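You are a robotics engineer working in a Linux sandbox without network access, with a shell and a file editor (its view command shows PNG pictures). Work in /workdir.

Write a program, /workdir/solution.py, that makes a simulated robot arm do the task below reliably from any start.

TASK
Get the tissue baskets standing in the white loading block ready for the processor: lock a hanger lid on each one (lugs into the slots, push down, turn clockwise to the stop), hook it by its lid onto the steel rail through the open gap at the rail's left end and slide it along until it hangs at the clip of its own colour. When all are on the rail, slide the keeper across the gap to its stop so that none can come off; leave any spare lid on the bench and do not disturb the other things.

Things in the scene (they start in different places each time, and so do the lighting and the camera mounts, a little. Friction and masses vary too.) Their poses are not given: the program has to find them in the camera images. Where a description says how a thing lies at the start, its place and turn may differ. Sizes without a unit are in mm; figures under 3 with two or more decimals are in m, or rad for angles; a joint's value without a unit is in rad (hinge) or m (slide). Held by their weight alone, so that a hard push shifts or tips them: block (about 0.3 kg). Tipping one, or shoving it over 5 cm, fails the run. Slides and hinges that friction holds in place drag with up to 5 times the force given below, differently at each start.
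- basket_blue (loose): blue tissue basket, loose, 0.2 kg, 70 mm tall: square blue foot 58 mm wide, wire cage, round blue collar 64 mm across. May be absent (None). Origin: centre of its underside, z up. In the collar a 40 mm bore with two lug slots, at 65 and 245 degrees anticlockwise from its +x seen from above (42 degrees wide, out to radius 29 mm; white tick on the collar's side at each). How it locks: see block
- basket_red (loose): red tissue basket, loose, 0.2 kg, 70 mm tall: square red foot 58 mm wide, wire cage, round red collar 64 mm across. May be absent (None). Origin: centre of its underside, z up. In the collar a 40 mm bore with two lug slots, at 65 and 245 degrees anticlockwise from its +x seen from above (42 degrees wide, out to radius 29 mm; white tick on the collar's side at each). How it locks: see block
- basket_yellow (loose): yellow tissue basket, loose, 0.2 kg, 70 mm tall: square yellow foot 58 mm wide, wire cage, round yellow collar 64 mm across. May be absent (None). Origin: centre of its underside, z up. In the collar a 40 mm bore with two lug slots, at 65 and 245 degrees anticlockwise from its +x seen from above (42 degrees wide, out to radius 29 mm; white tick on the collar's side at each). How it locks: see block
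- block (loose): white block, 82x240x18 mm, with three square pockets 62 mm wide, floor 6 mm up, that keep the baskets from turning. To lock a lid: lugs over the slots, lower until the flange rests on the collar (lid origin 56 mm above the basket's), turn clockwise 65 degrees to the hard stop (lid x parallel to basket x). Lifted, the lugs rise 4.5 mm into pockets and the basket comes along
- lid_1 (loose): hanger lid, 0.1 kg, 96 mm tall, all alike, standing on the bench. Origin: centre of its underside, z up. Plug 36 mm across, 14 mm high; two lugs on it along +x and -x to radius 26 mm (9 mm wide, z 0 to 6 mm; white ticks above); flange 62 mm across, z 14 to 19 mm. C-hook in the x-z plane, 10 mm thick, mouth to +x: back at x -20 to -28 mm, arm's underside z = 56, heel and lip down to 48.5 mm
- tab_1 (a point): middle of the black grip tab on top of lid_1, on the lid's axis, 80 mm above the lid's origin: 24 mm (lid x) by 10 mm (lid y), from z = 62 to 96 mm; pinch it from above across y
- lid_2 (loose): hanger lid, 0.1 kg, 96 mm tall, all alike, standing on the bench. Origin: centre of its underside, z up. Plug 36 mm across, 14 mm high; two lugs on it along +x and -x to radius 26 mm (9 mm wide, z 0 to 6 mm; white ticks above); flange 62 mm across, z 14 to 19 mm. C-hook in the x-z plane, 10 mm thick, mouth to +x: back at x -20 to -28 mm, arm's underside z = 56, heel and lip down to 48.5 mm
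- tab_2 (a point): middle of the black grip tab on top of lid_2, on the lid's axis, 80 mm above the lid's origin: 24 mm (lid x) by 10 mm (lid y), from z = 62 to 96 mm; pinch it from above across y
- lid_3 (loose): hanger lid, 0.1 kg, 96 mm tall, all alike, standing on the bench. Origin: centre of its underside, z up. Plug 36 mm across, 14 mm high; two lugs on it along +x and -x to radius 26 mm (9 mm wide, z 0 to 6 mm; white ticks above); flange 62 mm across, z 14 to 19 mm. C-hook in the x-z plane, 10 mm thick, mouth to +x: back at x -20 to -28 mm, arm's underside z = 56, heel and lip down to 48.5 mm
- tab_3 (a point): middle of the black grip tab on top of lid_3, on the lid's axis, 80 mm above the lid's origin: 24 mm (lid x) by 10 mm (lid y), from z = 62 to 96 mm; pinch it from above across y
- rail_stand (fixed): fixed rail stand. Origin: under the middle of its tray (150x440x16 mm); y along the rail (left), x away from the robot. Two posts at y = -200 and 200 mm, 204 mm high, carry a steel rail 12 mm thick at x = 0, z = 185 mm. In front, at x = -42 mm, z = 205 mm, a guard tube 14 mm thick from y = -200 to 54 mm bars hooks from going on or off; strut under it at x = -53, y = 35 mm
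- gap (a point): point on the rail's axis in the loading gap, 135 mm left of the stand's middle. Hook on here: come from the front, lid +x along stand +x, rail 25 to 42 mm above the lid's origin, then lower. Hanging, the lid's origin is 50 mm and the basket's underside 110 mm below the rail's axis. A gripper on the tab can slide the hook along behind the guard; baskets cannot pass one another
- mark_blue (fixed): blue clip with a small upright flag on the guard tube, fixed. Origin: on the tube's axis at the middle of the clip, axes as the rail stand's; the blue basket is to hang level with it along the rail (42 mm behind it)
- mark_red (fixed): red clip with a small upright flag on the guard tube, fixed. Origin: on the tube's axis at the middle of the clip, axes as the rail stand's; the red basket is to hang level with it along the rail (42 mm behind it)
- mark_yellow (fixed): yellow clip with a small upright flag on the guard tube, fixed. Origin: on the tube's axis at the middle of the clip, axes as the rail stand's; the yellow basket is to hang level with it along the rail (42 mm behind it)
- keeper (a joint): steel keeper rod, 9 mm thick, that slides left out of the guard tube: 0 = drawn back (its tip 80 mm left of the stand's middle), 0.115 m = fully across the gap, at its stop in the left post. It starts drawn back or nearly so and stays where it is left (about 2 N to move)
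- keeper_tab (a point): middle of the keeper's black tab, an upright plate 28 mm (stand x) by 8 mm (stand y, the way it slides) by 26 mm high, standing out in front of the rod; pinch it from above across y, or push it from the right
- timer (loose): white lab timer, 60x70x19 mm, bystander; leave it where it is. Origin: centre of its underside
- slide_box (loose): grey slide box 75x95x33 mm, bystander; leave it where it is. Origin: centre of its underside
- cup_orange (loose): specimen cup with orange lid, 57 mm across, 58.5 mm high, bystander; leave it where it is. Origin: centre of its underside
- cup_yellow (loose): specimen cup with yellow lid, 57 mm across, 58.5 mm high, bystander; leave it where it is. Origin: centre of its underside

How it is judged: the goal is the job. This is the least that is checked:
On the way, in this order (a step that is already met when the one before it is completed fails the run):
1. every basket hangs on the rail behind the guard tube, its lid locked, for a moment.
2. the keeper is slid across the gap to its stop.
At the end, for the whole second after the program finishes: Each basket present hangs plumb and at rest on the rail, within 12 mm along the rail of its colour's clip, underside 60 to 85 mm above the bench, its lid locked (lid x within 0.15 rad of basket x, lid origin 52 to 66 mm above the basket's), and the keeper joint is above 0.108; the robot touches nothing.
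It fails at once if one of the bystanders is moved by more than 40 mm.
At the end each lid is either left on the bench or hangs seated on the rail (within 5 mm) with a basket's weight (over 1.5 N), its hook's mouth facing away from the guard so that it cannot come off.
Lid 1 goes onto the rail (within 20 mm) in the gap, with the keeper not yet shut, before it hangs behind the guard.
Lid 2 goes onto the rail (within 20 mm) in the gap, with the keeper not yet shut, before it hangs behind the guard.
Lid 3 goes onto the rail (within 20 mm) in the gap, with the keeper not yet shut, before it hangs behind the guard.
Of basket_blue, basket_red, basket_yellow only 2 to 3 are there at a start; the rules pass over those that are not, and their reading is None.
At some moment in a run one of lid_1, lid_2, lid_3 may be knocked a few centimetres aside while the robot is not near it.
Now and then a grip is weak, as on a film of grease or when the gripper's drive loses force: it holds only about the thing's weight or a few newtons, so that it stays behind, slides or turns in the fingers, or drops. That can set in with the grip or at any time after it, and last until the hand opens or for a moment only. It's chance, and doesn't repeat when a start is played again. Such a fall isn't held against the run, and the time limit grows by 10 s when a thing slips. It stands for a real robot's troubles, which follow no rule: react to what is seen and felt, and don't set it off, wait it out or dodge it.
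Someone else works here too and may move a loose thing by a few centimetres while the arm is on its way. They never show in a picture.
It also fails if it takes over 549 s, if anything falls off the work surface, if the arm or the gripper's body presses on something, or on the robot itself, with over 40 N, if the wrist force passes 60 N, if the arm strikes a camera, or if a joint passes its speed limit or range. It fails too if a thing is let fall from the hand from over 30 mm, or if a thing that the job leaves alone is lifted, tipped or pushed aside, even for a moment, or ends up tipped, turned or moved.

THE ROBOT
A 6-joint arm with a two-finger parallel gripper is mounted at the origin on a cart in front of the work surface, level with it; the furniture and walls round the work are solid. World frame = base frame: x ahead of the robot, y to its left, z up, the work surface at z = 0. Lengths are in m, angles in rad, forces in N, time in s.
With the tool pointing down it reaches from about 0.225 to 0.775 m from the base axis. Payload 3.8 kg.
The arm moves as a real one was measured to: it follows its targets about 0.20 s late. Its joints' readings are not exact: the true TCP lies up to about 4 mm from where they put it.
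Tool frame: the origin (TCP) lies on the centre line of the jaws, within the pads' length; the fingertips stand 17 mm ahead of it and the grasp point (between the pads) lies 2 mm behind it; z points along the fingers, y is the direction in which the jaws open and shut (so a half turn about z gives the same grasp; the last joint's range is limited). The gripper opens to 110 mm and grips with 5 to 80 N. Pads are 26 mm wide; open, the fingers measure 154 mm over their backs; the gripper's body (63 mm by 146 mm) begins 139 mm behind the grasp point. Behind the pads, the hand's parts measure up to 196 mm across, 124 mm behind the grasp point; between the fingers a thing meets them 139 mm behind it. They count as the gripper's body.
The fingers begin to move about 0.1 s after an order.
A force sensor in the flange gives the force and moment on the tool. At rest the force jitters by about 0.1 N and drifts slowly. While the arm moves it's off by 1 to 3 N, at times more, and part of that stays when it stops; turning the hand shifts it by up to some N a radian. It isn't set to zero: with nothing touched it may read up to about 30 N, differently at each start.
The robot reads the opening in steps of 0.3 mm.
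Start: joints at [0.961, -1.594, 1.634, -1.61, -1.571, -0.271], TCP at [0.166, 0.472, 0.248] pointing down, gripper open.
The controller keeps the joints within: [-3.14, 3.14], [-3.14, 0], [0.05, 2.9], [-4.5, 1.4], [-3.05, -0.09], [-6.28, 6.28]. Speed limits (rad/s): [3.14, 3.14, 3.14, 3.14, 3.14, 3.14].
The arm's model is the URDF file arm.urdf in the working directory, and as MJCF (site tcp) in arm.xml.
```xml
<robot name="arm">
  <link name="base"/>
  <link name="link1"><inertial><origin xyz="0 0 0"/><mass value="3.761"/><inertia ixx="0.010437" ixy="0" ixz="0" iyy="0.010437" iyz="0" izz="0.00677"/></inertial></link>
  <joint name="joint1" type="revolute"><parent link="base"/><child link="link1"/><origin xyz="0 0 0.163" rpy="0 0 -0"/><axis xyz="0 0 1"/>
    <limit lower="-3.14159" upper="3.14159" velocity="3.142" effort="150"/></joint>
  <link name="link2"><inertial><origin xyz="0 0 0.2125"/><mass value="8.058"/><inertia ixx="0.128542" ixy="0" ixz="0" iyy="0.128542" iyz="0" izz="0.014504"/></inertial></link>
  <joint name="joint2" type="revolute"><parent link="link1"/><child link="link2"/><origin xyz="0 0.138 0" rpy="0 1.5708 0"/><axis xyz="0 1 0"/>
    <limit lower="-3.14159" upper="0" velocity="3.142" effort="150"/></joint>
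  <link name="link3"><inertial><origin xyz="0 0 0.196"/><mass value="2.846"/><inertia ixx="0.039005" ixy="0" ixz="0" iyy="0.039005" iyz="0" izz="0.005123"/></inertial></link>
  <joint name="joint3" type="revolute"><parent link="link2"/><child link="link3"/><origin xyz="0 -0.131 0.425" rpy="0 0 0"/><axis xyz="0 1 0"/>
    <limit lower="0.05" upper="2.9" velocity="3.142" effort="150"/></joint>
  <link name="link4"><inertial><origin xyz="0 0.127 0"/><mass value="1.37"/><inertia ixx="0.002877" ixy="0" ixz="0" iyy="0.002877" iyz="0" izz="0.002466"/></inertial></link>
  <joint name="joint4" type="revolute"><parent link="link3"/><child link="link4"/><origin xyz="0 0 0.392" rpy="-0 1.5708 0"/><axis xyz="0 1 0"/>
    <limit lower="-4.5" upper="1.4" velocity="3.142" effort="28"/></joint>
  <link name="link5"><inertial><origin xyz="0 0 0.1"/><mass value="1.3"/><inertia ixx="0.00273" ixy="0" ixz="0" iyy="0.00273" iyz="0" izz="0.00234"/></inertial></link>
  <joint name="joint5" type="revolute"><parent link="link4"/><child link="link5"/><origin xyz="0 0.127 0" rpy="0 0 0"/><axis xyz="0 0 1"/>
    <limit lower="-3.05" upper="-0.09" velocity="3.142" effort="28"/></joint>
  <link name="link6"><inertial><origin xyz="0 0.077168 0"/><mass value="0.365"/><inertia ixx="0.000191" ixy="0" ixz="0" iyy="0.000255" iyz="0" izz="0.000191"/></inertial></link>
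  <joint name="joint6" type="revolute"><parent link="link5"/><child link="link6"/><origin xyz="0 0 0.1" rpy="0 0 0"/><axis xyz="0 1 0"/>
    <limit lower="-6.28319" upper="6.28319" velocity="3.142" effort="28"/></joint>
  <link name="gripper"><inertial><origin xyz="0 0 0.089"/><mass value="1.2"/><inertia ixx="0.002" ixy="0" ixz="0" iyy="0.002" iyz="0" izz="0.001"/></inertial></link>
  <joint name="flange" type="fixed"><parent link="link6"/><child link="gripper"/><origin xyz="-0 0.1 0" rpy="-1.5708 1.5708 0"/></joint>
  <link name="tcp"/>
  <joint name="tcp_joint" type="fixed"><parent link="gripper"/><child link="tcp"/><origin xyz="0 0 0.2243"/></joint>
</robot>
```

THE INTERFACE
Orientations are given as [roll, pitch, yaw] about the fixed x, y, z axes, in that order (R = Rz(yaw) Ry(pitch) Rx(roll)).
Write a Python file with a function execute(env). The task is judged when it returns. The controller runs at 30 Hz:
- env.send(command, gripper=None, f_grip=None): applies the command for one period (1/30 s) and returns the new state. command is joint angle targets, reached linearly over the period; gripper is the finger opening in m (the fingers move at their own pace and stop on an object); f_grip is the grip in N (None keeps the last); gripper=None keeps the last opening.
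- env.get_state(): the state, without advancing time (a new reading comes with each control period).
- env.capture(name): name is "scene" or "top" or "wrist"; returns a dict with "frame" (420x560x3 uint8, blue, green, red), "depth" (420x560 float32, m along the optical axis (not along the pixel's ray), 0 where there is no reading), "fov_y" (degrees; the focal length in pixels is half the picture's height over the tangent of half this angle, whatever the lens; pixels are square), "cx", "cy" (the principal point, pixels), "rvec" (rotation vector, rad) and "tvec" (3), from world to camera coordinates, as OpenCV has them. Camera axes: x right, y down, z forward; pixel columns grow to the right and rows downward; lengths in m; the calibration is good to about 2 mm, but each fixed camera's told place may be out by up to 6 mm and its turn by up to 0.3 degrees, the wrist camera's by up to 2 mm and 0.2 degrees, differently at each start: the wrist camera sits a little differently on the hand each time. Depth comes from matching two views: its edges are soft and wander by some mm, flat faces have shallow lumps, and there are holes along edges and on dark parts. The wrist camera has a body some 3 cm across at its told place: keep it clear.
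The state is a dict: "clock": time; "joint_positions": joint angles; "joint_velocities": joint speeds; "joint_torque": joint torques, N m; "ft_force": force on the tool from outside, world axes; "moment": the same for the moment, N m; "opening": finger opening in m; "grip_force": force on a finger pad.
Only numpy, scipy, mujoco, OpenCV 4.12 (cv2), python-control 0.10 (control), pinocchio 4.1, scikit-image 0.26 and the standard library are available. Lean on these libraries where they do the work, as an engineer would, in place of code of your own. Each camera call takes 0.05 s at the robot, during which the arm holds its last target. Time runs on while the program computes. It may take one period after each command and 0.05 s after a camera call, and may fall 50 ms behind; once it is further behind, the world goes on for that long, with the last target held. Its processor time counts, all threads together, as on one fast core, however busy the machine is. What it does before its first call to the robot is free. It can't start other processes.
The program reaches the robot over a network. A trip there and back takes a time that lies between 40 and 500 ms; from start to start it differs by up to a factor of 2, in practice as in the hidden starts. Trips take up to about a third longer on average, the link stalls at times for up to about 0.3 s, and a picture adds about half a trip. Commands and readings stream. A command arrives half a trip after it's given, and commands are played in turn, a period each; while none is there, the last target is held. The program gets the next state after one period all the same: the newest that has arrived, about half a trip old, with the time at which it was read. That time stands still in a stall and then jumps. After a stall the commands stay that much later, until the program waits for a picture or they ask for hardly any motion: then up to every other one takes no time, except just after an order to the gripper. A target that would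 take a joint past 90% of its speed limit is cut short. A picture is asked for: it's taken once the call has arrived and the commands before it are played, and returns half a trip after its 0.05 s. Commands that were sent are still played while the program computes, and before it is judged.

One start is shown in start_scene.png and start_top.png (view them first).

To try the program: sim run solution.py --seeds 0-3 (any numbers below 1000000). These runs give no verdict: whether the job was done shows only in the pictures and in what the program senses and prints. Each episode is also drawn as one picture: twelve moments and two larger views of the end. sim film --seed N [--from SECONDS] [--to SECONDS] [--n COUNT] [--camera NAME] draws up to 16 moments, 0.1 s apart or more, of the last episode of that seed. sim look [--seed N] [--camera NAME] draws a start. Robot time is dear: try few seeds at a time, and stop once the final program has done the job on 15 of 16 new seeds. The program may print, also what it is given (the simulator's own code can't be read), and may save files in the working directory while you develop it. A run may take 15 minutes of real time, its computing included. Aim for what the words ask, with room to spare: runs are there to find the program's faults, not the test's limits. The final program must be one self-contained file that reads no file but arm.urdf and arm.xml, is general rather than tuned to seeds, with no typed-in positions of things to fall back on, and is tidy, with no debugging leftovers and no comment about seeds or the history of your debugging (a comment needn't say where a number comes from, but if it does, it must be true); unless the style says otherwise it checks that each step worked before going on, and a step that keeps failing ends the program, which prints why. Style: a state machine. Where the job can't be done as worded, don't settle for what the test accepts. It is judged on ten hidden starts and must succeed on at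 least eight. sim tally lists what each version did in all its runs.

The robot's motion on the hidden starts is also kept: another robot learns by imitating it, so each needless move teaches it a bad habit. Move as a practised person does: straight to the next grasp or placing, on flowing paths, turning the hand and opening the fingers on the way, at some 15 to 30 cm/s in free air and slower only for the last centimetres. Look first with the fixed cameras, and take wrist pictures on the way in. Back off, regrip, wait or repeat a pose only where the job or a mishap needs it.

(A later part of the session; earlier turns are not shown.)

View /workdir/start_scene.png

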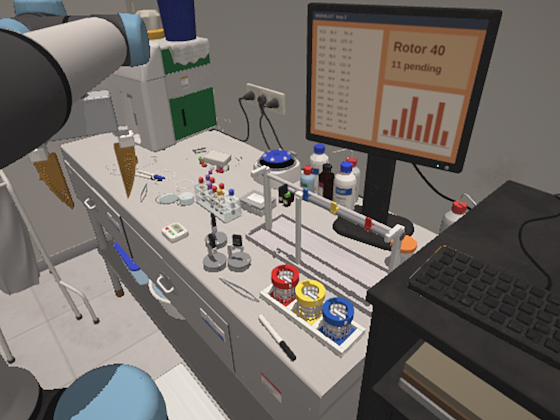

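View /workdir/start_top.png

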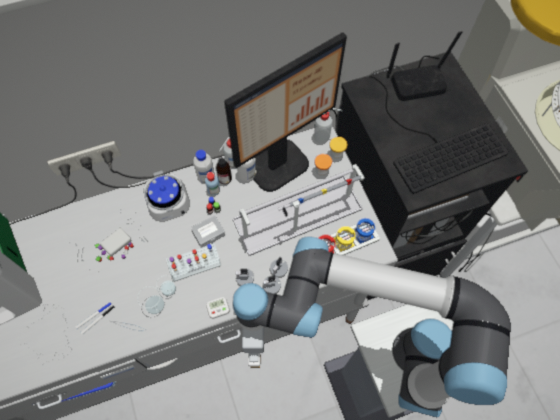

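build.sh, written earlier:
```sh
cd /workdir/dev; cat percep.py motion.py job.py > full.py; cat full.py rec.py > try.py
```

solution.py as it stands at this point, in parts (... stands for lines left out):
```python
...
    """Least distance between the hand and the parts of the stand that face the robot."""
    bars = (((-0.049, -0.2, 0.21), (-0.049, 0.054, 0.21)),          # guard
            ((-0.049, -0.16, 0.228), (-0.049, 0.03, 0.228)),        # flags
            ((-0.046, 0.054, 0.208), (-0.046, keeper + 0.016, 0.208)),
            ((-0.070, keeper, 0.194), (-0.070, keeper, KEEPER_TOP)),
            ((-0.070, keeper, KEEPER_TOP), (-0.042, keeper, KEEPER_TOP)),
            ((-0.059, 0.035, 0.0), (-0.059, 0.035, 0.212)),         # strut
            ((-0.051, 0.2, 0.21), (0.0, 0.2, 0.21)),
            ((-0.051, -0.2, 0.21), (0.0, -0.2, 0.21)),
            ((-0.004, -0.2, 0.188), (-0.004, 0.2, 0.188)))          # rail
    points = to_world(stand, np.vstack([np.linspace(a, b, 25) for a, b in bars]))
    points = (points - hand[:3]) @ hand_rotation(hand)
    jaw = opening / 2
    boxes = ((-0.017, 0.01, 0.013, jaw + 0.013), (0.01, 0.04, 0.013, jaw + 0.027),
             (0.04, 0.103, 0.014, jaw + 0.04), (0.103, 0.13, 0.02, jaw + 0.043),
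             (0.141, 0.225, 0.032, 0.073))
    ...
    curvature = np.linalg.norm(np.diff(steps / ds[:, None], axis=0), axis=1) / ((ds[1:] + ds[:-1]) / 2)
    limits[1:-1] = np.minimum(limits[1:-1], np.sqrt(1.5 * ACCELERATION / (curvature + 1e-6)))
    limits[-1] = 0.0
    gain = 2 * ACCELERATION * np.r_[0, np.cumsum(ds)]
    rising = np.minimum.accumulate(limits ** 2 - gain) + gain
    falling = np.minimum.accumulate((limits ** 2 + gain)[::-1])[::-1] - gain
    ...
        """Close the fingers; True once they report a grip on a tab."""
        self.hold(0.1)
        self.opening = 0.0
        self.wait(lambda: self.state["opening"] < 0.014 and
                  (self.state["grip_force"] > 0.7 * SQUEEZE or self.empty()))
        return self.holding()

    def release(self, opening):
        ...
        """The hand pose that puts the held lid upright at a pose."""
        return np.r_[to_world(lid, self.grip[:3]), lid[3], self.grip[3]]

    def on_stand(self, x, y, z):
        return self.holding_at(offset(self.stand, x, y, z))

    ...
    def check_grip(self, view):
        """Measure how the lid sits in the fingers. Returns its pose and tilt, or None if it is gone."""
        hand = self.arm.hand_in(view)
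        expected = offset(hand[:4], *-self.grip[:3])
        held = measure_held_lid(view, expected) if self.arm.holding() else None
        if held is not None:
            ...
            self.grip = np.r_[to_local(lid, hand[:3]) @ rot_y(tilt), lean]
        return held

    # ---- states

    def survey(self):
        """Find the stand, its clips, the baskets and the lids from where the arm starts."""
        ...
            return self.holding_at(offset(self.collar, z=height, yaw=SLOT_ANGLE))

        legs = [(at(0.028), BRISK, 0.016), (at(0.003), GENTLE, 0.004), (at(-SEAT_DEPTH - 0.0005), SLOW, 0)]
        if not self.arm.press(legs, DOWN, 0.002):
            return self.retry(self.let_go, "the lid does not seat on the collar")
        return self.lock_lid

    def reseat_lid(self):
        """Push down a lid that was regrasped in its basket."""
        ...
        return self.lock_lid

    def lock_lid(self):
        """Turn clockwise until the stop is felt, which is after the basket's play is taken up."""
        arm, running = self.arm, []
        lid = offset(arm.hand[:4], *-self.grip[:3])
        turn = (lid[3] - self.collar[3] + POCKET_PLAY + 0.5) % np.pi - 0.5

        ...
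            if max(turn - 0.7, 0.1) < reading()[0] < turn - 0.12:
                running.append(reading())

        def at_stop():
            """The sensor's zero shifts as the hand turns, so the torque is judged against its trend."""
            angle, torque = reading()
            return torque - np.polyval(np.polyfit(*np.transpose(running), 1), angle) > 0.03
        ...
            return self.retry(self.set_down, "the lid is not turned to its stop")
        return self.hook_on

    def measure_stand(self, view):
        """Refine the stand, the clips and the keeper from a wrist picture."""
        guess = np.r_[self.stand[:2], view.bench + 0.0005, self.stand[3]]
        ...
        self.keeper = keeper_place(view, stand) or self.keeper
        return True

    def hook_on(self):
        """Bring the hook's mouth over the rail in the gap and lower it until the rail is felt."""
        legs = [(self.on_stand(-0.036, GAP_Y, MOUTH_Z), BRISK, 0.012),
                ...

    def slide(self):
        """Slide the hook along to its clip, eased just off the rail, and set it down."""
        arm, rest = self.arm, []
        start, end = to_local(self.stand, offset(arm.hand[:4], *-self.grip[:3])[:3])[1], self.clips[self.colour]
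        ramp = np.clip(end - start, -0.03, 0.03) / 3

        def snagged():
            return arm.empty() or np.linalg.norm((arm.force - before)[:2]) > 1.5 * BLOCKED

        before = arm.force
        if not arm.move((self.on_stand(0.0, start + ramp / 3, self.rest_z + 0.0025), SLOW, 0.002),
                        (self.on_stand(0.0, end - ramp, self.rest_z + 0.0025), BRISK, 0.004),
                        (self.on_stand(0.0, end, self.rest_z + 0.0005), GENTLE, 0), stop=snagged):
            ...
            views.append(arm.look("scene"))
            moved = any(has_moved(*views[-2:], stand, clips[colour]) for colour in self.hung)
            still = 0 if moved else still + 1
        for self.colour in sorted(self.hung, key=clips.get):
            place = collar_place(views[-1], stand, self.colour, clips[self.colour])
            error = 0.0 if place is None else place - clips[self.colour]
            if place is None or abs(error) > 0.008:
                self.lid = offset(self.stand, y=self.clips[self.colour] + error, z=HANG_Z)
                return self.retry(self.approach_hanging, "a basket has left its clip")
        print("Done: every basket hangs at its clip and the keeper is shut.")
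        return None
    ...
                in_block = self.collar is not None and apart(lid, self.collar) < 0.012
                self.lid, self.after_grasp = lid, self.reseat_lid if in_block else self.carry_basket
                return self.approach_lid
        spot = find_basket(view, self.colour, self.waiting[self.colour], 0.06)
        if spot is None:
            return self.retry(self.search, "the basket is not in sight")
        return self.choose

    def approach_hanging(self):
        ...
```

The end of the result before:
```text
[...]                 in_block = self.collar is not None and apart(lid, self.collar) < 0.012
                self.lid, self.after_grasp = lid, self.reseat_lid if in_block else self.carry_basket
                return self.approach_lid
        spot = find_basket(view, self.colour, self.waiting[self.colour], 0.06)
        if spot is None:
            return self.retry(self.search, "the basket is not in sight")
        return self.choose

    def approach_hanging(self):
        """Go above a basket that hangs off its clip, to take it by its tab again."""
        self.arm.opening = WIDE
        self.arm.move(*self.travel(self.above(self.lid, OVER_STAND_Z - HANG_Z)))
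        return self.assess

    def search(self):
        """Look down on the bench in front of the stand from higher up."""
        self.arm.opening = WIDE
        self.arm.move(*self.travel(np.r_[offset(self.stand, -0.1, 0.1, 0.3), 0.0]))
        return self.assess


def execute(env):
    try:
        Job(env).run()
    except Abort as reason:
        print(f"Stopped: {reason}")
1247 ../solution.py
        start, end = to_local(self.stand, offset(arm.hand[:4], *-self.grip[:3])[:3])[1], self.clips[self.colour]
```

```bash
cd /workdir/dev; python - <<'E'
s=open('job.py').read()
s=s.replace('''        if not self.arm.press(legs, DOWN, 0.002):
            return self.retry(self.let_go, "the lid does not seat on the collar")
        return self.lock_lid
''','''        if self.arm.press(legs, DOWN, 0.002):
            return self.lock_lid
        if self.arm.holding() and self.arm.hand[2] > at(-0.005)[2]:
            return self.retry(self.carry_lid, "the lid does not go into the collar")
        return self.retry(self.let_go, "the lid does not seat on the collar")
''')
a=s.index("    def measure_stand");b=s.index("    def hook_on");m=s[a:b];s=s[:a]+s[b:]
s=s.replace("    # ---- states\n",m+"    # ---- states\n")
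s=s.replace('''        arm, rest = self.arm, []
        start, end = to_local(self.stand, offset(arm.hand[:4], *-self.grip[:3])[:3])[1], self.clips[self.colour]
''','''        arm, before = self.arm, self.arm.force
        start, end = to_local(self.stand, self.held_by(arm.hand)[:3])[1], self.clips[self.colour]
''').replace("        before = arm.force\n","")
s=s.replace("offset(hand[:4], *-self.grip[:3])","self.held_by(hand)").replace("offset(arm.hand[:4], *-self.grip[:3])","self.held_by(arm.hand)")
s=s.replace('''        expected = self.held_by(hand)
        held = measure_held_lid(view, expected) if''','''        held = measure_held_lid(view, self.held_by(hand)) if''')
s=s.replace('''    def on_stand(''','''    def held_by(self, hand):
        """The held lid's pose for a hand pose."""
        return offset(hand[:4], *-self.grip[:3])

    def on_stand(''')
s=s.replace('''        for self.colour in sorted(self.hung, key=clips.get):
            place = collar_place(views[-1], stand, self.colour, clips[self.colour])
            error = 0.0 if place is None else place - clips[self.colour]
            if place is None or abs(error) > 0.008:
                self.lid = offset(self.stand, y=self.clips[self.colour] + error, z=HANG_Z)
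''','''        for colour in sorted(self.hung, key=clips.get):
            place = collar_place(views[-1], stand, colour, clips[colour])
            error = 0.0 if place is None else place - clips[colour]
            if place is None or abs(error) > 0.008:
                self.colour = colour
                self.lid = offset(self.stand, y=self.clips[colour] + error, z=HANG_Z)
''')
s=s.replace('''        spot = find_basket(view, self.colour, self.waiting[self.colour], 0.06)
        if spot is None:
            return self.retry(self.search, "the basket is not in sight")
''','''        spot = self.waiting.get(self.colour)
        if spot is None or find_basket(view, self.colour, spot, 0.06) is None:
            return self.retry(self.search, "the basket is not found upright")
''')
s=s.replace('''        def at_stop():
            """The sensor's''','''        def at_stop():
            """The sensor's''')
s=s.replace('''"""Turn clockwise until the stop is felt, which is after the basket's play is taken up."""''','''"""Turn clockwise to the stop, which is felt once the basket's play in its pocket is taken up.

        The picture in front of the gap then shows whether lid and basket are in line."""''')
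open('job.py','w').write(s)
s=open('motion.py').read()
s=s.replace('''        self.wait(lambda: self.state["opening"] < 0.014 and
                  (self.state["grip_force"] > 0.7 * SQUEEZE or self.empty()))
''','''        self.wait(lambda: self.empty() or (self.holding() and self.state["grip_force"] > TOUCH))
''')
s=s.replace("    boxes = ((-0.017,","    # Fingers, their carriages and the body, as (from, to) above the TCP and half sizes in x and y.\n    boxes = ((-0.017,")
s=s.replace("            ((-0.046, 0.054, 0.208), (-0.046, keeper + 0.016, 0.208)),","            ((-0.046, 0.054, 0.208), (-0.046, keeper + 0.016, 0.208)),      # keeper and its tab").replace("            ((-0.051, 0.2, 0.21), (0.0, 0.2, 0.21)),","            ((-0.051, 0.2, 0.21), (0.0, 0.2, 0.21)),                # heads of the posts")
s=s.replace("    gain = 2 *","    # The fastest speeds that can be reached from, and brought down to, every limit.\n    gain = 2 *")
open('motion.py','w').write(s)
E
sh build.sh; cp full.py ../solution.py; sed -n '1,/^# ---*- motion/p' ../solution.py; python -m pyflakes ../solution.py 2>&1 | head
```

```text
"""Lock hanger lids on the tissue baskets, hang each at its clip on the rail and shut the keeper.

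The scene camera gives the layout, and a wrist picture on the way in to each contact gives the
exact poses. `Job` is the state machine: each state checks its result and returns the next one.
"""
import collections
import itertools

import cv2
import mujoco
import numpy as np
from scipy import ndimage
from scipy.optimize import least_squares
from scipy.stats import theilslopes

cv2.setNumThreads(1)

# ------------------------------------------------------------------ geometry
# A pose is the array (x, y, z, yaw). The hand points down; its yaw is that of tool x.

COLOURS = ("red", "yellow", "blue")
FLANGE_R, FLANGE_TOP = 0.031, 0.019
HOOK_TOP = 0.064
COLLAR_R, BORE_R, SLOT_R = 0.032, 0.020, 0.029
COLLAR_TOP = 0.076                  # above the bench, standing in the block
FOOT_DROP = 0.056                   # top of a lifted basket's foot below its lid's origin
SEAT_DEPTH = 0.014                  # seated lid's origin below the collar's top
SLOT_ANGLE, SLOT_HALF = np.radians(65), np.radians(21)
RAIL_Z, RAIL_R = 0.185, 0.006
GUARD_X, GUARD_Z, GUARD_R = -0.042, 0.205, 0.007
CLIP_WIDTH = 0.014
GAP_Y = 0.135
HANG_Z = RAIL_Z - 0.050             # hanging lid's origin
KEEPER_X, KEEPER_TOP = -0.056, 0.220
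KEEPER_OPEN_Y, KEEPER_TRAVEL = 0.065, 0.115


def wrap(angle, period=2 * np.pi):
    return (angle + period / 2) % period - period / 2


def rot_z(yaw):
    c, s = np.cos(yaw), np.sin(yaw)
    return np.array([[c, -s, 0.0], [s, c, 0.0], [0.0, 0.0, 1.0]])


def rot_y(tilt):
    c, s = np.cos(tilt), np.sin(tilt)
    return np.array([[c, 0.0, s], [0.0, 1.0, 0.0], [-s, 0.0, c]])


def to_world(pose, points):
    return np.asarray(points) @ rot_z(pose[3]).T + pose[:3]


def to_local(pose, points):
    return (np.asarray(points) - pose[:3]) @ rot_z(pose[3])


def offset(pose, x=0.0, y=0.0, z=0.0, yaw=0.0):
    """The pose moved along its own axes."""
    return np.r_[to_world(pose, [x, y, z]), pose[3] + yaw]


def apart(a, b):
    return np.hypot(a[0] - b[0], a[1] - b[1])


def arc(radius, angles):
    """Points on a circle about the origin, and their outward normals."""
    normals = np.c_[np.cos(angles), np.sin(angles), np.zeros(len(angles))]
    return radius * normals, normals


# ---------------------------------------------------------------- perception

HUES = {"red": (172, 7), "yellow": (21, 36), "blue": (100, 120), "finger": (9, 21)}


class View:
    """One RGB-D picture with its world points."""

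    def __init__(self, shot):
        self.frame, depth = shot["frame"], shot["depth"]
        rows, cols = depth.shape
        self.focal = rows / 2 / np.tan(np.radians(shot["fov_y"]) / 2)
        self.principal = np.array([shot["cx"], shot["cy"]])
        self.rot = cv2.Rodrigues(np.asarray(shot["rvec"], float))[0]
        self.eye = -self.rot.T @ np.asarray(shot["tvec"], float)
        self.depth = np.where(depth > 0, depth, np.nan).astype(np.float32)
        u = ((np.arange(cols) - shot["cx"]) / self.focal).astype(np.float32)
        v = ((np.arange(rows) - shot["cy"]) / self.focal).astype(np.float32)
        local = cv2.merge([u * self.depth, v[:, None] * self.depth, self.depth])
        self.points = cv2.transform(local, np.c_[self.rot.T, self.eye])
        self.hsv = cv2.cvtColor(self.frame, cv2.COLOR_BGR2HSV)
        sparse = self.points[::4, ::4, 2]
        on_bench = np.abs(sparse) < 0.014
        self.bench, self.light = 0.0, 150.0
        if on_bench.sum() > 100:
            levels = sparse[on_bench]
            counts, edges = np.histogram(levels, 28, (-0.014, 0.014))
            peak = edges[np.convolve(counts, np.ones(3), "same").argmax()]
            self.bench = float(np.median(levels[np.abs(levels - peak) < 0.004]))
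            self.light = float(np.percentile(self.hsv[::4, ::4, 2][on_bench], 80))
        self.height = self.points[..., 2] - np.float32(self.bench)
        saturation, value = self.hsv[..., 1], self.hsv[..., 2]
        self.painted = (saturation > 70) & (saturation * value.astype(np.uint16) > 24 * 255)
        self.dark = (value < 0.5 * self.light) & ~self.painted
        self.fingers = self.coloured("finger") & (saturation > 110)

    def project(self, points):
        """Pixel coordinates and depths of world points."""
        local = (np.asarray(points) - self.eye) @ self.rot.T
        return self.focal * local[..., :2] / local[..., 2:] + self.principal, local[..., 2]

    def on_plane(self, pixels, z):
        """Where the pixels' rays meet the horizontal plane at z."""
        xy = (np.asarray(pixels, float) - self.principal) / self.focal
        rays = np.concatenate([xy, np.ones_like(xy[..., :1])], -1) @ self.rot
        return self.eye + rays * (z - self.eye[2]) / rays[..., 2:]

    def sample(self, image, points, smooth=False):
        """The image's values at world points; NaN outside the picture."""
        pixels = self.project(points)[0].astype(np.float32)
        flat = pixels.reshape(-1, pixels.shape[-2], 2)
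        values = cv2.remap(image.astype(np.float32, copy=False), flat, None,
                           cv2.INTER_LINEAR if smooth else cv2.INTER_NEAREST,
                           borderValue=(np.nan,) * 4)
        return values.reshape(pixels.shape[:-1] + image.shape[2:])

    def coloured(self, colour):
        low, high = HUES[colour]
        hue = self.hsv[..., 0]
        in_band = (hue >= low) & (hue <= high) if low < high else (hue >= low) | (hue <= high)
        return in_band & self.painted


def blobs(mask, least, most=np.inf):
    """(rows, columns) of each connected patch of a fitting area."""
    count, labels, stats, _ = cv2.connectedComponentsWithStats(mask.astype(np.uint8))
    for label in range(1, count):
        left, top, width, height, area = stats[label]
        if least <= area <= most:
            rows, cols = np.nonzero(labels[top:top + height, left:left + width] == label)
            yield rows + top, cols + left


def plane_grid(centre, z, half, step):
    """A square of world points on a horizontal plane; rows run along x."""
    ticks = np.arange(-round(half / step), round(half / step) + 1) * step
    x, y = np.meshgrid(centre[0] + ticks, centre[1] + ticks, indexing="ij")
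    return np.dstack([x, y, np.full_like(x, z)])


def best_match(evidence, template, grid):
    """Grid point at which the template correlates best with the evidence, and the score."""
    score = cv2.matchTemplate(np.nan_to_num(evidence).astype(np.float32),
                              template.astype(np.float32), cv2.TM_CCORR)
    row, col = np.unravel_index(score.argmax(), score.shape)
    margin = len(template) // 2
    return grid[row + margin, col + margin], score.max() / template[template > 0].sum()


def fit_edges(view, pose, points, normals, turn):
    """Refine a flat outline's pose on the picture's colour edges.

    Returns the pose and the share of the outline that was found."""
    image = view.frame.astype(np.float32)
    pose, found = pose.copy(), 0.0
    for reach in (0.003, 0.0015):
        steps = np.arange(-reach - 0.0005, reach + 0.0006, 0.00025)
        probes = to_world(pose, points[:, None] + steps[:, None] * normals[:, None])
        profile = np.nan_to_num(view.sample(image, probes, smooth=True))
        contrast = np.linalg.norm(profile[:, 4:] - profile[:, :-4], axis=-1)
        peak = contrast.argmax(1)
        near = np.abs(np.arange(contrast.shape[1]) - peak[:, None]) <= 2
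        weight = near * contrast ** 2 + 1e-9
        shift = (weight * steps[2:-2]).sum(1) / weight.sum(1)
        good = (contrast.max(1) > 10) & (peak > 0) & (peak < contrast.shape[1] - 1)
        if good.sum() < 10:
            return pose, 0.0
        lever = np.cross(points, normals)[:, 2] / 0.025 * turn
        design = np.c_[normals[:, :2], lever][good]
        fit = least_squares(lambda p: np.r_[design @ p - shift[good], 0.1 * p], np.zeros(3),
                            lambda p: np.r_[design, 0.1 * np.eye(3)], loss="cauchy", f_scale=0.0004)
        pose = offset(pose, fit.x[0], fit.x[1], yaw=fit.x[2] / 0.025)
        found = np.sum(np.abs(fit.fun[:-3]) < 0.0007) / len(points)
    return pose, found


def unhidden(view, pose, points, normals):
    """The part of an outline that nothing nearer to the camera covers."""
    clear = np.ones(len(points), bool)
    for side in (-0.003, 0.003):
        probes = to_world(pose, points + side * normals)
        clear &= ~(view.sample(view.points[..., 2], probes) > pose[2] + 0.012)
        clear &= np.isfinite(view.sample(view.hsv[..., 2], probes))
    return points[clear], normals[clear]


# The stand: bars along y as (x, z, radius, from y, to y), boxes as (centre, half size).
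STAND_BARS = ((0.0, RAIL_Z, RAIL_R, -0.2, 0.2), (GUARD_X, GUARD_Z, GUARD_R, -0.2, 0.054))
STAND_BOXES = (((0.0, 0.2, 0.102), (0.008, 0.007, 0.102)),
               ((0.0, -0.2, 0.102), (0.008, 0.007, 0.102)),
               ((-0.023, 0.2, 0.205), (0.028, 0.007, 0.007)),
               ((-0.023, -0.2, 0.205), (0.028, 0.007, 0.007)),
               ((-0.053, 0.035, 0.105), (0.006, 0.007, 0.105)))


def box_distance(points, centre, half):
    excess = np.abs(points - centre) - half
    return np.linalg.norm(np.maximum(excess, 0), axis=-1) + np.minimum(excess.max(-1), 0)


def stand_distance(points):
    """Signed distance to the stand's bars and posts, for points in its frame."""
    x, y, z = points.T
    parts = [np.hypot(np.hypot(x - bx, z - bz), y - np.clip(y, y0, y1)) - radius
             for bx, bz, radius, y0, y1 in STAND_BARS]
    return np.min(parts + [box_distance(points, *box) for box in STAND_BOXES], axis=0)


def fit_stand(view, guess, reach, spread, noise):
    """Fit the stand to the depth points near a guess that is good to about `spread`.

    Returns the pose and the share of those points that lie on it."""
    level = (view.height > 0.11) & (view.height < 0.216) & ~view.painted
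    points = view.points[level].astype(float)
    x, y, z = to_local(guess, points).T
    hanging = (x > -0.04) & (np.abs(y) < 0.18) & (z < 0.172)
    points = points[(np.abs(x + 0.03) < 0.06) & (np.abs(y) < 0.24) & ~hanging]
    points = points[::len(points) // 3000 + 1]
    points = points[stand_distance(to_local(guess, points)) < reach]
    points = points[::len(points) // 700 + 1]
    if len(points) < 100:
        return guess, 0.0

    def residuals(pose):
        return np.r_[stand_distance(to_local(pose, points)) / noise, (pose - guess) / spread]

    starts = [offset(guess, x=x) for x in np.arange(-reach, reach, 0.003) * 0.8]
    start = min(starts, key=lambda pose: np.minimum(np.abs(residuals(pose)), 3).sum())
    fit = least_squares(residuals, start, loss="cauchy", x_scale=spread, xtol=1e-5, max_nfev=25,
                        bounds=(guess - 3 * spread, guess + 3 * spread))
    return fit.x, np.mean(np.abs(fit.fun[:-4]) < 2)


def find_clips(view):
    """World positions of the three clips: a row of small coloured things at the guard's height."""
    options = []
    for colour in COLOURS:
        mask = view.coloured(colour) & (np.abs(view.height - GUARD_Z - 0.005) < 0.025)
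        spots = []
        for rows, cols in blobs(cv2.dilate(mask.astype(np.uint8), np.ones((3, 3))), 25, 400):
            spots.append(view.on_plane([cols.mean(), rows.mean()], view.bench + GUARD_Z + 0.005))
        options.append(spots)
    best, best_bend = None, 0.02
    for triple in itertools.product(*options):
        right, middle, left = sorted(triple, key=lambda p: p[1])
        along = (left - right) / np.linalg.norm(left - right)
        bend = np.linalg.norm(np.cross(middle - right, along))
        gaps = apart(right, middle), apart(middle, left)
        if bend < best_bend and min(gaps) > 0.05 and sum(gaps) < 0.26:
            best, best_bend = dict(zip(COLOURS, triple)), bend
    return best


def find_stand(view):
    """The stand's pose and each clip's place along it, from a fixed camera."""
    clips = find_clips(view)
    if clips is None:
        return None
    right, _, left = sorted(clips.values(), key=lambda p: p[1])
    yaw = np.arctan2(right[0] - left[0], left[1] - right[1])
    at_clip = offset(np.r_[left[:2], view.bench, yaw], x=-GUARD_X + 0.002)
    points = view.points[(view.height > 0.06) & (view.height < 0.17)]
    points = points[np.linalg.norm(points[:, :2] - at_clip[:2], axis=1) < 0.35]
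    guesses = [offset(at_clip, y=y) for y in np.arange(-0.05, 0.08, 0.005)]
    guess = max(guesses, key=lambda g: np.sum(np.abs(stand_distance(to_local(g, points))) < 0.006))
    stand, support = fit_stand(view, guess, 0.015, np.array([0.005, 0.01, 0.003, 0.02]), 0.003)
    if support < 0.4:
        return None
    return stand, {colour: clip_place(view, stand, colour) or to_local(stand, spot)[1]
                   for colour, spot in clips.items()}


def find_basket(view, colour, near, reach):
    """Rough position of the basket's collar top within `reach` of a place, or None."""
    step, z = 0.002, view.bench + COLLAR_TOP
    grid = plane_grid(near, z, reach + 0.04, step)
    face = view.coloured(colour) & ~(np.abs(view.height - COLLAR_TOP) > 0.016)
    radius = np.linalg.norm(plane_grid((0, 0), 0, 0.04, step), axis=-1)
    ring = 1.0 * ((radius > BORE_R) & (radius < COLLAR_R)) - (radius < 0.014) - 0.3 * (radius > 0.036)
    spot, score = best_match(view.sample(face, grid), ring, grid)
    return spot if score > 0.35 else None


def collar_outline():
    """Edges of the collar's top face about its centre: points and normals."""
    parts = [arc(COLLAR_R, np.radians(np.arange(0, 360, 5)))]
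    for slot in (SLOT_ANGLE, SLOT_ANGLE + np.pi):
        parts.append(arc(BORE_R, slot + np.radians(np.arange(28, 153, 6))))
        for angle in (slot - SLOT_HALF, slot + SLOT_HALF):
            radial, tangent = rot_z(angle).T[:2]
            radii = np.linspace(BORE_R + 0.0015, SLOT_R - 0.0015, 8)
            parts.append((radii[:, None] * radial, np.tile(tangent, (len(radii), 1))))
    return np.vstack([p for p, _ in parts]), np.vstack([n for _, n in parts])


def measure_basket(view, colour, near, facing):
    """Pose of the collar's top from a close picture; of its two yaws, the one nearer `facing`."""
    spot = find_basket(view, colour, near, 0.07)
    if spot is None:
        return None
    heights = view.sample(view.points[..., 2], spot + arc(0.026, np.arange(0, 6.28, 0.05))[0])
    heights = heights[np.abs(heights - spot[2]) < 0.006]
    if len(heights) < 30:
        return None
    z = float(np.median(heights))
    grid = plane_grid(spot, z, 0.039, 0.001)
    face = np.abs(view.points[..., 2] - z) < 0.003
    radius = np.linalg.norm(plane_grid((0, 0), 0, 0.035, 0.001), axis=-1)
    ring = np.where((radius > BORE_R) & (radius < COLLAR_R), 1.0, -1.0 * (radius < 0.035))
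    centre, _ = best_match(view.sample(face, grid) - 0.5, ring, grid)
    bearings = np.radians(np.arange(0, 360, 3))
    band = centre + np.array([arc(r, bearings)[0] for r in (0.023, 0.0245, 0.026)])
    sunk = (view.sample(view.points[..., 2], band) < z - 0.003).mean(0)
    slot = np.angle(np.sum(sunk * np.exp(2j * bearings))) / 2
    pose = np.r_[centre, facing + wrap(slot - SLOT_ANGLE - facing, np.pi)]
    outline = collar_outline()
    points, normals = unhidden(view, pose, *outline)
    if len(points) < 0.5 * len(outline[0]):
        return None
    pose, found = fit_edges(view, pose, points, normals, turn=True)
    return pose if found > 0.4 else None


def find_lids(view, stand, level=0.0):
    """Rough poses of the upright lids at `level` above the bench: dark tabs over grey flanges."""
    lids = []
    height = view.height - level
    tabs = view.dark & (height > 0.066) & (height < 0.108)
    area = (view.focal / np.linalg.norm(view.eye - stand[:3])) ** 2
    radius = np.linalg.norm(plane_grid((0, 0), 0, 0.044, 0.002), axis=-1)
    disc = 1.0 * (radius < FLANGE_R) - 0.7 * ((radius > FLANGE_R + 0.005) & (radius < 0.044))
    for rows, cols in blobs(tabs, 2e-5 * area):
        tab = np.median(view.points[rows, cols], axis=0)
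        x, y, _ = to_local(stand, tab)
        if not (-0.35 < x < -0.04 and -0.26 < y < 0.45) or any(apart(tab, lid) < 0.04 for lid in lids):
            continue
        grid = plane_grid(tab, view.bench + level + FLANGE_TOP, 0.058, 0.002)
        rise = view.sample(height, grid) - FLANGE_TOP
        evidence = 1.0 * (np.abs(rise) < 0.008) - 1.0 * (rise < -0.011) + 0.3 * (rise > 0.011)
        spot, score = best_match(evidence, disc, grid)
        grey = np.mean(view.sample(view.painted, plane_grid(spot, spot[2], 0.02, 0.004)) == 0) > 0.7
        if score > 0.45 and grey:
            lid = np.r_[spot[:2], view.bench + level, 0.0]
            lid[3], misfit = hook_bearing(view, lid)
            if misfit < 0.0058:
                lids.append(lid)
    return lids


def points_about(view, pose, radius, low, high, most):
    """At most `most` depth points in an upright cylinder about a pose, the fingers left out."""
    rise = view.points[..., 2] - np.float32(pose[2])
    points = view.points[(rise > low) & (rise < high) & ~view.fingers]
    points = points[np.linalg.norm(points[:, :2] - pose[:2], axis=1) < radius]
    return points[::len(points) // most + 1].astype(float)


def hook_bearing(view, lid):
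    """The lid's yaw, roughly, and how far the points above its flange lie from such a hook."""
    points = points_about(view, lid, 0.034, 0.04, 0.12, 200) - lid[:3]
    if len(points) < 20:
        return 0.0, np.inf
    turns = np.radians(np.arange(-180, 180, 8))
    distances = hook_distance(np.array([points @ rot_z(yaw) for yaw in turns]))
    misfits = np.minimum(np.abs(distances), 0.012).mean(1)
    return turns[misfits.argmin()], misfits.min()


def fit_flange(view, flange):
    """Refine the centre of a flange's top on its outline, if enough of that is seen."""
    outline = unhidden(view, flange, *arc(FLANGE_R, np.radians(np.arange(0, 360, 3))))
    if len(outline[0]) < 35:
        return flange
    refined, found = fit_edges(view, flange, *outline, turn=False)
    return refined if found > 0.35 else flange


def measure_lid(view, lid):
    """Exact pose of a roughly known upright lid from a wrist picture, or None."""
    points = points_about(view, lid, 0.034, 0.04, 0.108, 300)
    face = points_about(view, lid, 0.027, FLANGE_TOP - 0.009, FLANGE_TOP + 0.009, 300)
    if len(points) < 80 or len(face) < 80:
        return None
    flange = np.r_[lid[:2], np.median(face[:, 2]), lid[3]]
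    base = flange[2] - FLANGE_TOP
    fit = least_squares(lambda p: hook_distance(to_local(np.r_[p[:2], base, p[2]], points)),
                        flange[[0, 1, 3]], loss="cauchy", f_scale=0.0015,
                        x_scale=[1, 1, 50], xtol=1e-4, max_nfev=15)
    if np.mean(np.abs(fit.fun) < 0.003) < 0.55 or apart(fit.x, flange) > 0.008:
        return None
    flange[:2] = (flange[:2] + fit.x[:2]) / 2
    return np.r_[fit_flange(view, flange)[:2], base, wrap(fit.x[2])]


def measure_held_lid(view, expected):
    """Pose and tilt (about the jaws' axis) of the lid in the fingers, or None if it is not there."""
    points = to_local(expected, points_about(view, expected, 0.05, -0.01, 0.068, 400))
    if len(points) < 150:
        return None
    pinch = np.array([0.0, 0.0, 0.08])

    def residuals(p):
        return lid_top_distance((points - pinch - p[:3]) @ rot_y(p[3]) + pinch)

    start = np.zeros(4)
    if np.mean(np.abs(residuals(start)) < 0.003) < 0.7:
        starts = [np.array([0.0, 0.0, z, tilt]) for z in np.arange(-0.024, 0.013, 0.004)
                  for tilt in np.arange(-0.36, 0.37, 0.12)]
        start = min(starts, key=lambda p: np.minimum(np.abs(residuals(p)), 0.006).sum())
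    fit = least_squares(residuals, start, loss="cauchy", f_scale=0.001,
                        x_scale=[1, 1, 1, 20], xtol=1e-4, max_nfev=20)
    if np.mean(np.abs(fit.fun) < 0.002) < 0.55 or abs(fit.x[1]) > 0.006:
        return None
    tilt = fit.x[3]
    flange = offset(expected, *(pinch + fit.x[:3] + rot_y(tilt) @ ([0, 0, FLANGE_TOP] - pinch)))
    flange = fit_flange(view, flange)
    swung = -to_local(expected, flange[:3])[0] / (pinch[2] - FLANGE_TOP)
    if abs(tilt) < 0.05 or (abs(tilt) < 0.12 and swung / tilt < 0.6):   # a real tilt swings the flange aside
        tilt = 0.0
        face = points_about(view, flange, 0.027, -0.004, 0.004, 400)
        if len(face) < 50:
            return None
        flange[:3] = view.on_plane(view.project(flange[:3])[0], np.median(face[:, 2]))
        flange = fit_flange(view, flange)
    return offset(flange, *(rot_y(tilt) @ [0, 0, -FLANGE_TOP])), tilt


def foot_turn(view, colour, lid):
    """Yaw of the basket under a held lid relative to that lid, or None if there is no basket."""
    rows, cols = np.nonzero(view.coloured(colour))
    points = to_local(lid, view.on_plane(np.c_[cols, rows], lid[2] - FOOT_DROP))
    points = points[(points[:, 0] < -0.016) & (np.linalg.norm(points, axis=1) < np.hypot(0.046, FOOT_DROP))]
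    if len(points) < 40:
        return None

    def girth(yaw):
        x, y, _ = (points @ rot_z(yaw)).T
        return np.ptp(y) - 2 * x.min()

    rough = min(np.arange(-0.7, 0.7, 0.02), key=girth)
    if abs(rough) > 0.2:
        return rough
    strips = np.arange(-0.022, 0.023, 0.002)
    front = [points[np.abs(points[:, 1] - y) < 0.001, 0].min(initial=0.0) for y in strips]
    return -np.arctan(theilslopes(front, strips).slope)


def clip_place(view, stand, colour):
    """The clip's place along the stand, or None unless it is in plain view."""
    along = np.arange(-0.19, 0.06, 0.0005)
    line = to_world(stand, np.c_[np.full_like(along, GUARD_X - 0.006), along,
                                 np.full_like(along, GUARD_Z + 0.0035)])
    seen = view.sample(view.coloured(colour), line, smooth=True) > 0.5
    seen &= ~(view.sample(view.height, line) < 0.17)
    if not 0.011 < seen.sum() * 0.0005 < 0.028 or np.ptp(along[seen]) > 0.028:
        return None
    side = np.clip((to_local(stand, view.eye)[1] - along[seen].mean()) / 0.05, -1, 1)
    return along[seen].mean() + side * (np.ptp(along[seen]) - CLIP_WIDTH) / 2   # the near end is sharp


def hanging_place(view, stand, colour):
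    """Place along the stand of the hook by which a basket hangs seated on the rail, or None."""
    x, y, z = to_local(stand, view.points[view.coloured(colour)]).T
    below = y[(np.abs(x) < 0.04) & (np.abs(y) < 0.2) & (z > 0.065) & (z < 0.16)]
    if len(below) < 20:
        return None
    near = np.mean(np.percentile(below, [5, 95]))
    points = to_local(stand, points_about(view, offset(stand, y=near), 0.05, 0.19, 0.21, 3000))
    x, y, _ = points.T
    arm = points[(np.abs(x + 0.019) < 0.005) & (np.abs(y - near) < 0.03) & (np.abs(y) < 0.18)]
    if len(arm) < 30 or abs(np.median(arm[:, 2]) - HANG_Z - HOOK_TOP) > 0.004:
        return None
    return np.median(arm[:, 1])


def basket_window(view, stand, near, low, high):
    """Mask of the pixels that can show a basket hanging near a place, between two heights."""
    corners = itertools.product((-0.035, 0.035), (near - 0.06, near + 0.06), (low, high))
    outline = cv2.convexHull(view.project(to_world(stand, list(corners)))[0].astype(np.int32))
    return cv2.fillConvexPoly(np.zeros(view.depth.shape, np.uint8), outline, 1) > 0


def collar_place(view, stand, colour, near):
    """Place along the stand of a hanging basket, from its collar's outline in a fixed camera."""
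    mask = view.coloured(colour) & basket_window(view, stand, near, 0.125, 0.145)
    collar = max(blobs(mask & ~(np.abs(view.height - HANG_Z) > 0.03), 60),
                 key=lambda blob: len(blob[0]), default=None)
    if collar is None:
        return None
    eye = to_local(stand, view.eye)
    rays = to_local(stand, view.on_plane(np.c_[collar[1], collar[0]], stand[2] + HANG_Z)) - eye
    bearing = np.mean(np.percentile(np.arctan2(rays[:, 1], rays[:, 0]), [0.5, 99.5]))
    return eye[1] - eye[0] * np.tan(bearing)


def has_moved(before, after, stand, near):
    """Whether the wire cage of a hanging basket has shifted between two fixed-camera pictures."""
    change = cv2.absdiff(before.frame, after.frame).max(axis=2)
    return np.mean(change[basket_window(after, stand, near, 0.075, 0.125)] > 0.12 * after.light) > 0.01


def keeper_place(view, stand):
    """Place of the keeper's tab along the stand, or None."""
    points = to_local(stand, view.points[view.dark & (view.height > 0.2) & (view.height < 0.23)])
    top = points[(np.abs(points[:, 0] - KEEPER_X + 0.004) < 0.01) & (np.abs(points[:, 1] - 0.125) < 0.07)
                 & (np.abs(points[:, 2] - KEEPER_TOP) < 0.004)]
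    return np.median(top[:, 1]) if len(top) > 25 else None


def hook_distance(points):
    """Signed distance to the lid's tab and hook, for points in its frame."""
    boxes = (((0.0, 0.0, 0.079), (0.012, 0.005, 0.017)),
             ((-0.008, 0.0, HOOK_TOP - 0.004), (0.020, 0.005, 0.004)),
             ((-0.024, 0.0, 0.040), (0.004, 0.005, 0.022)))
    return np.min([box_distance(points, *box) for box in boxes], axis=0)


def cylinder_distance(points, radius, low, high):
    across = np.stack([np.hypot(points[..., 0], points[..., 1]), points[..., 2]], -1)
    return box_distance(across, (0.0, (low + high) / 2), (radius, (high - low) / 2))


def lid_top_distance(points):
    """Signed distance to the lid as seen from above: its flange and hook, filled in downwards."""
    return np.minimum(box_distance(points, (-0.008, 0.0, 0.0), (0.020, 0.005, HOOK_TOP)),
                      cylinder_distance(points, FLANGE_R, -0.05, FLANGE_TOP))


# -------------------------------------------------------------------- motion
```

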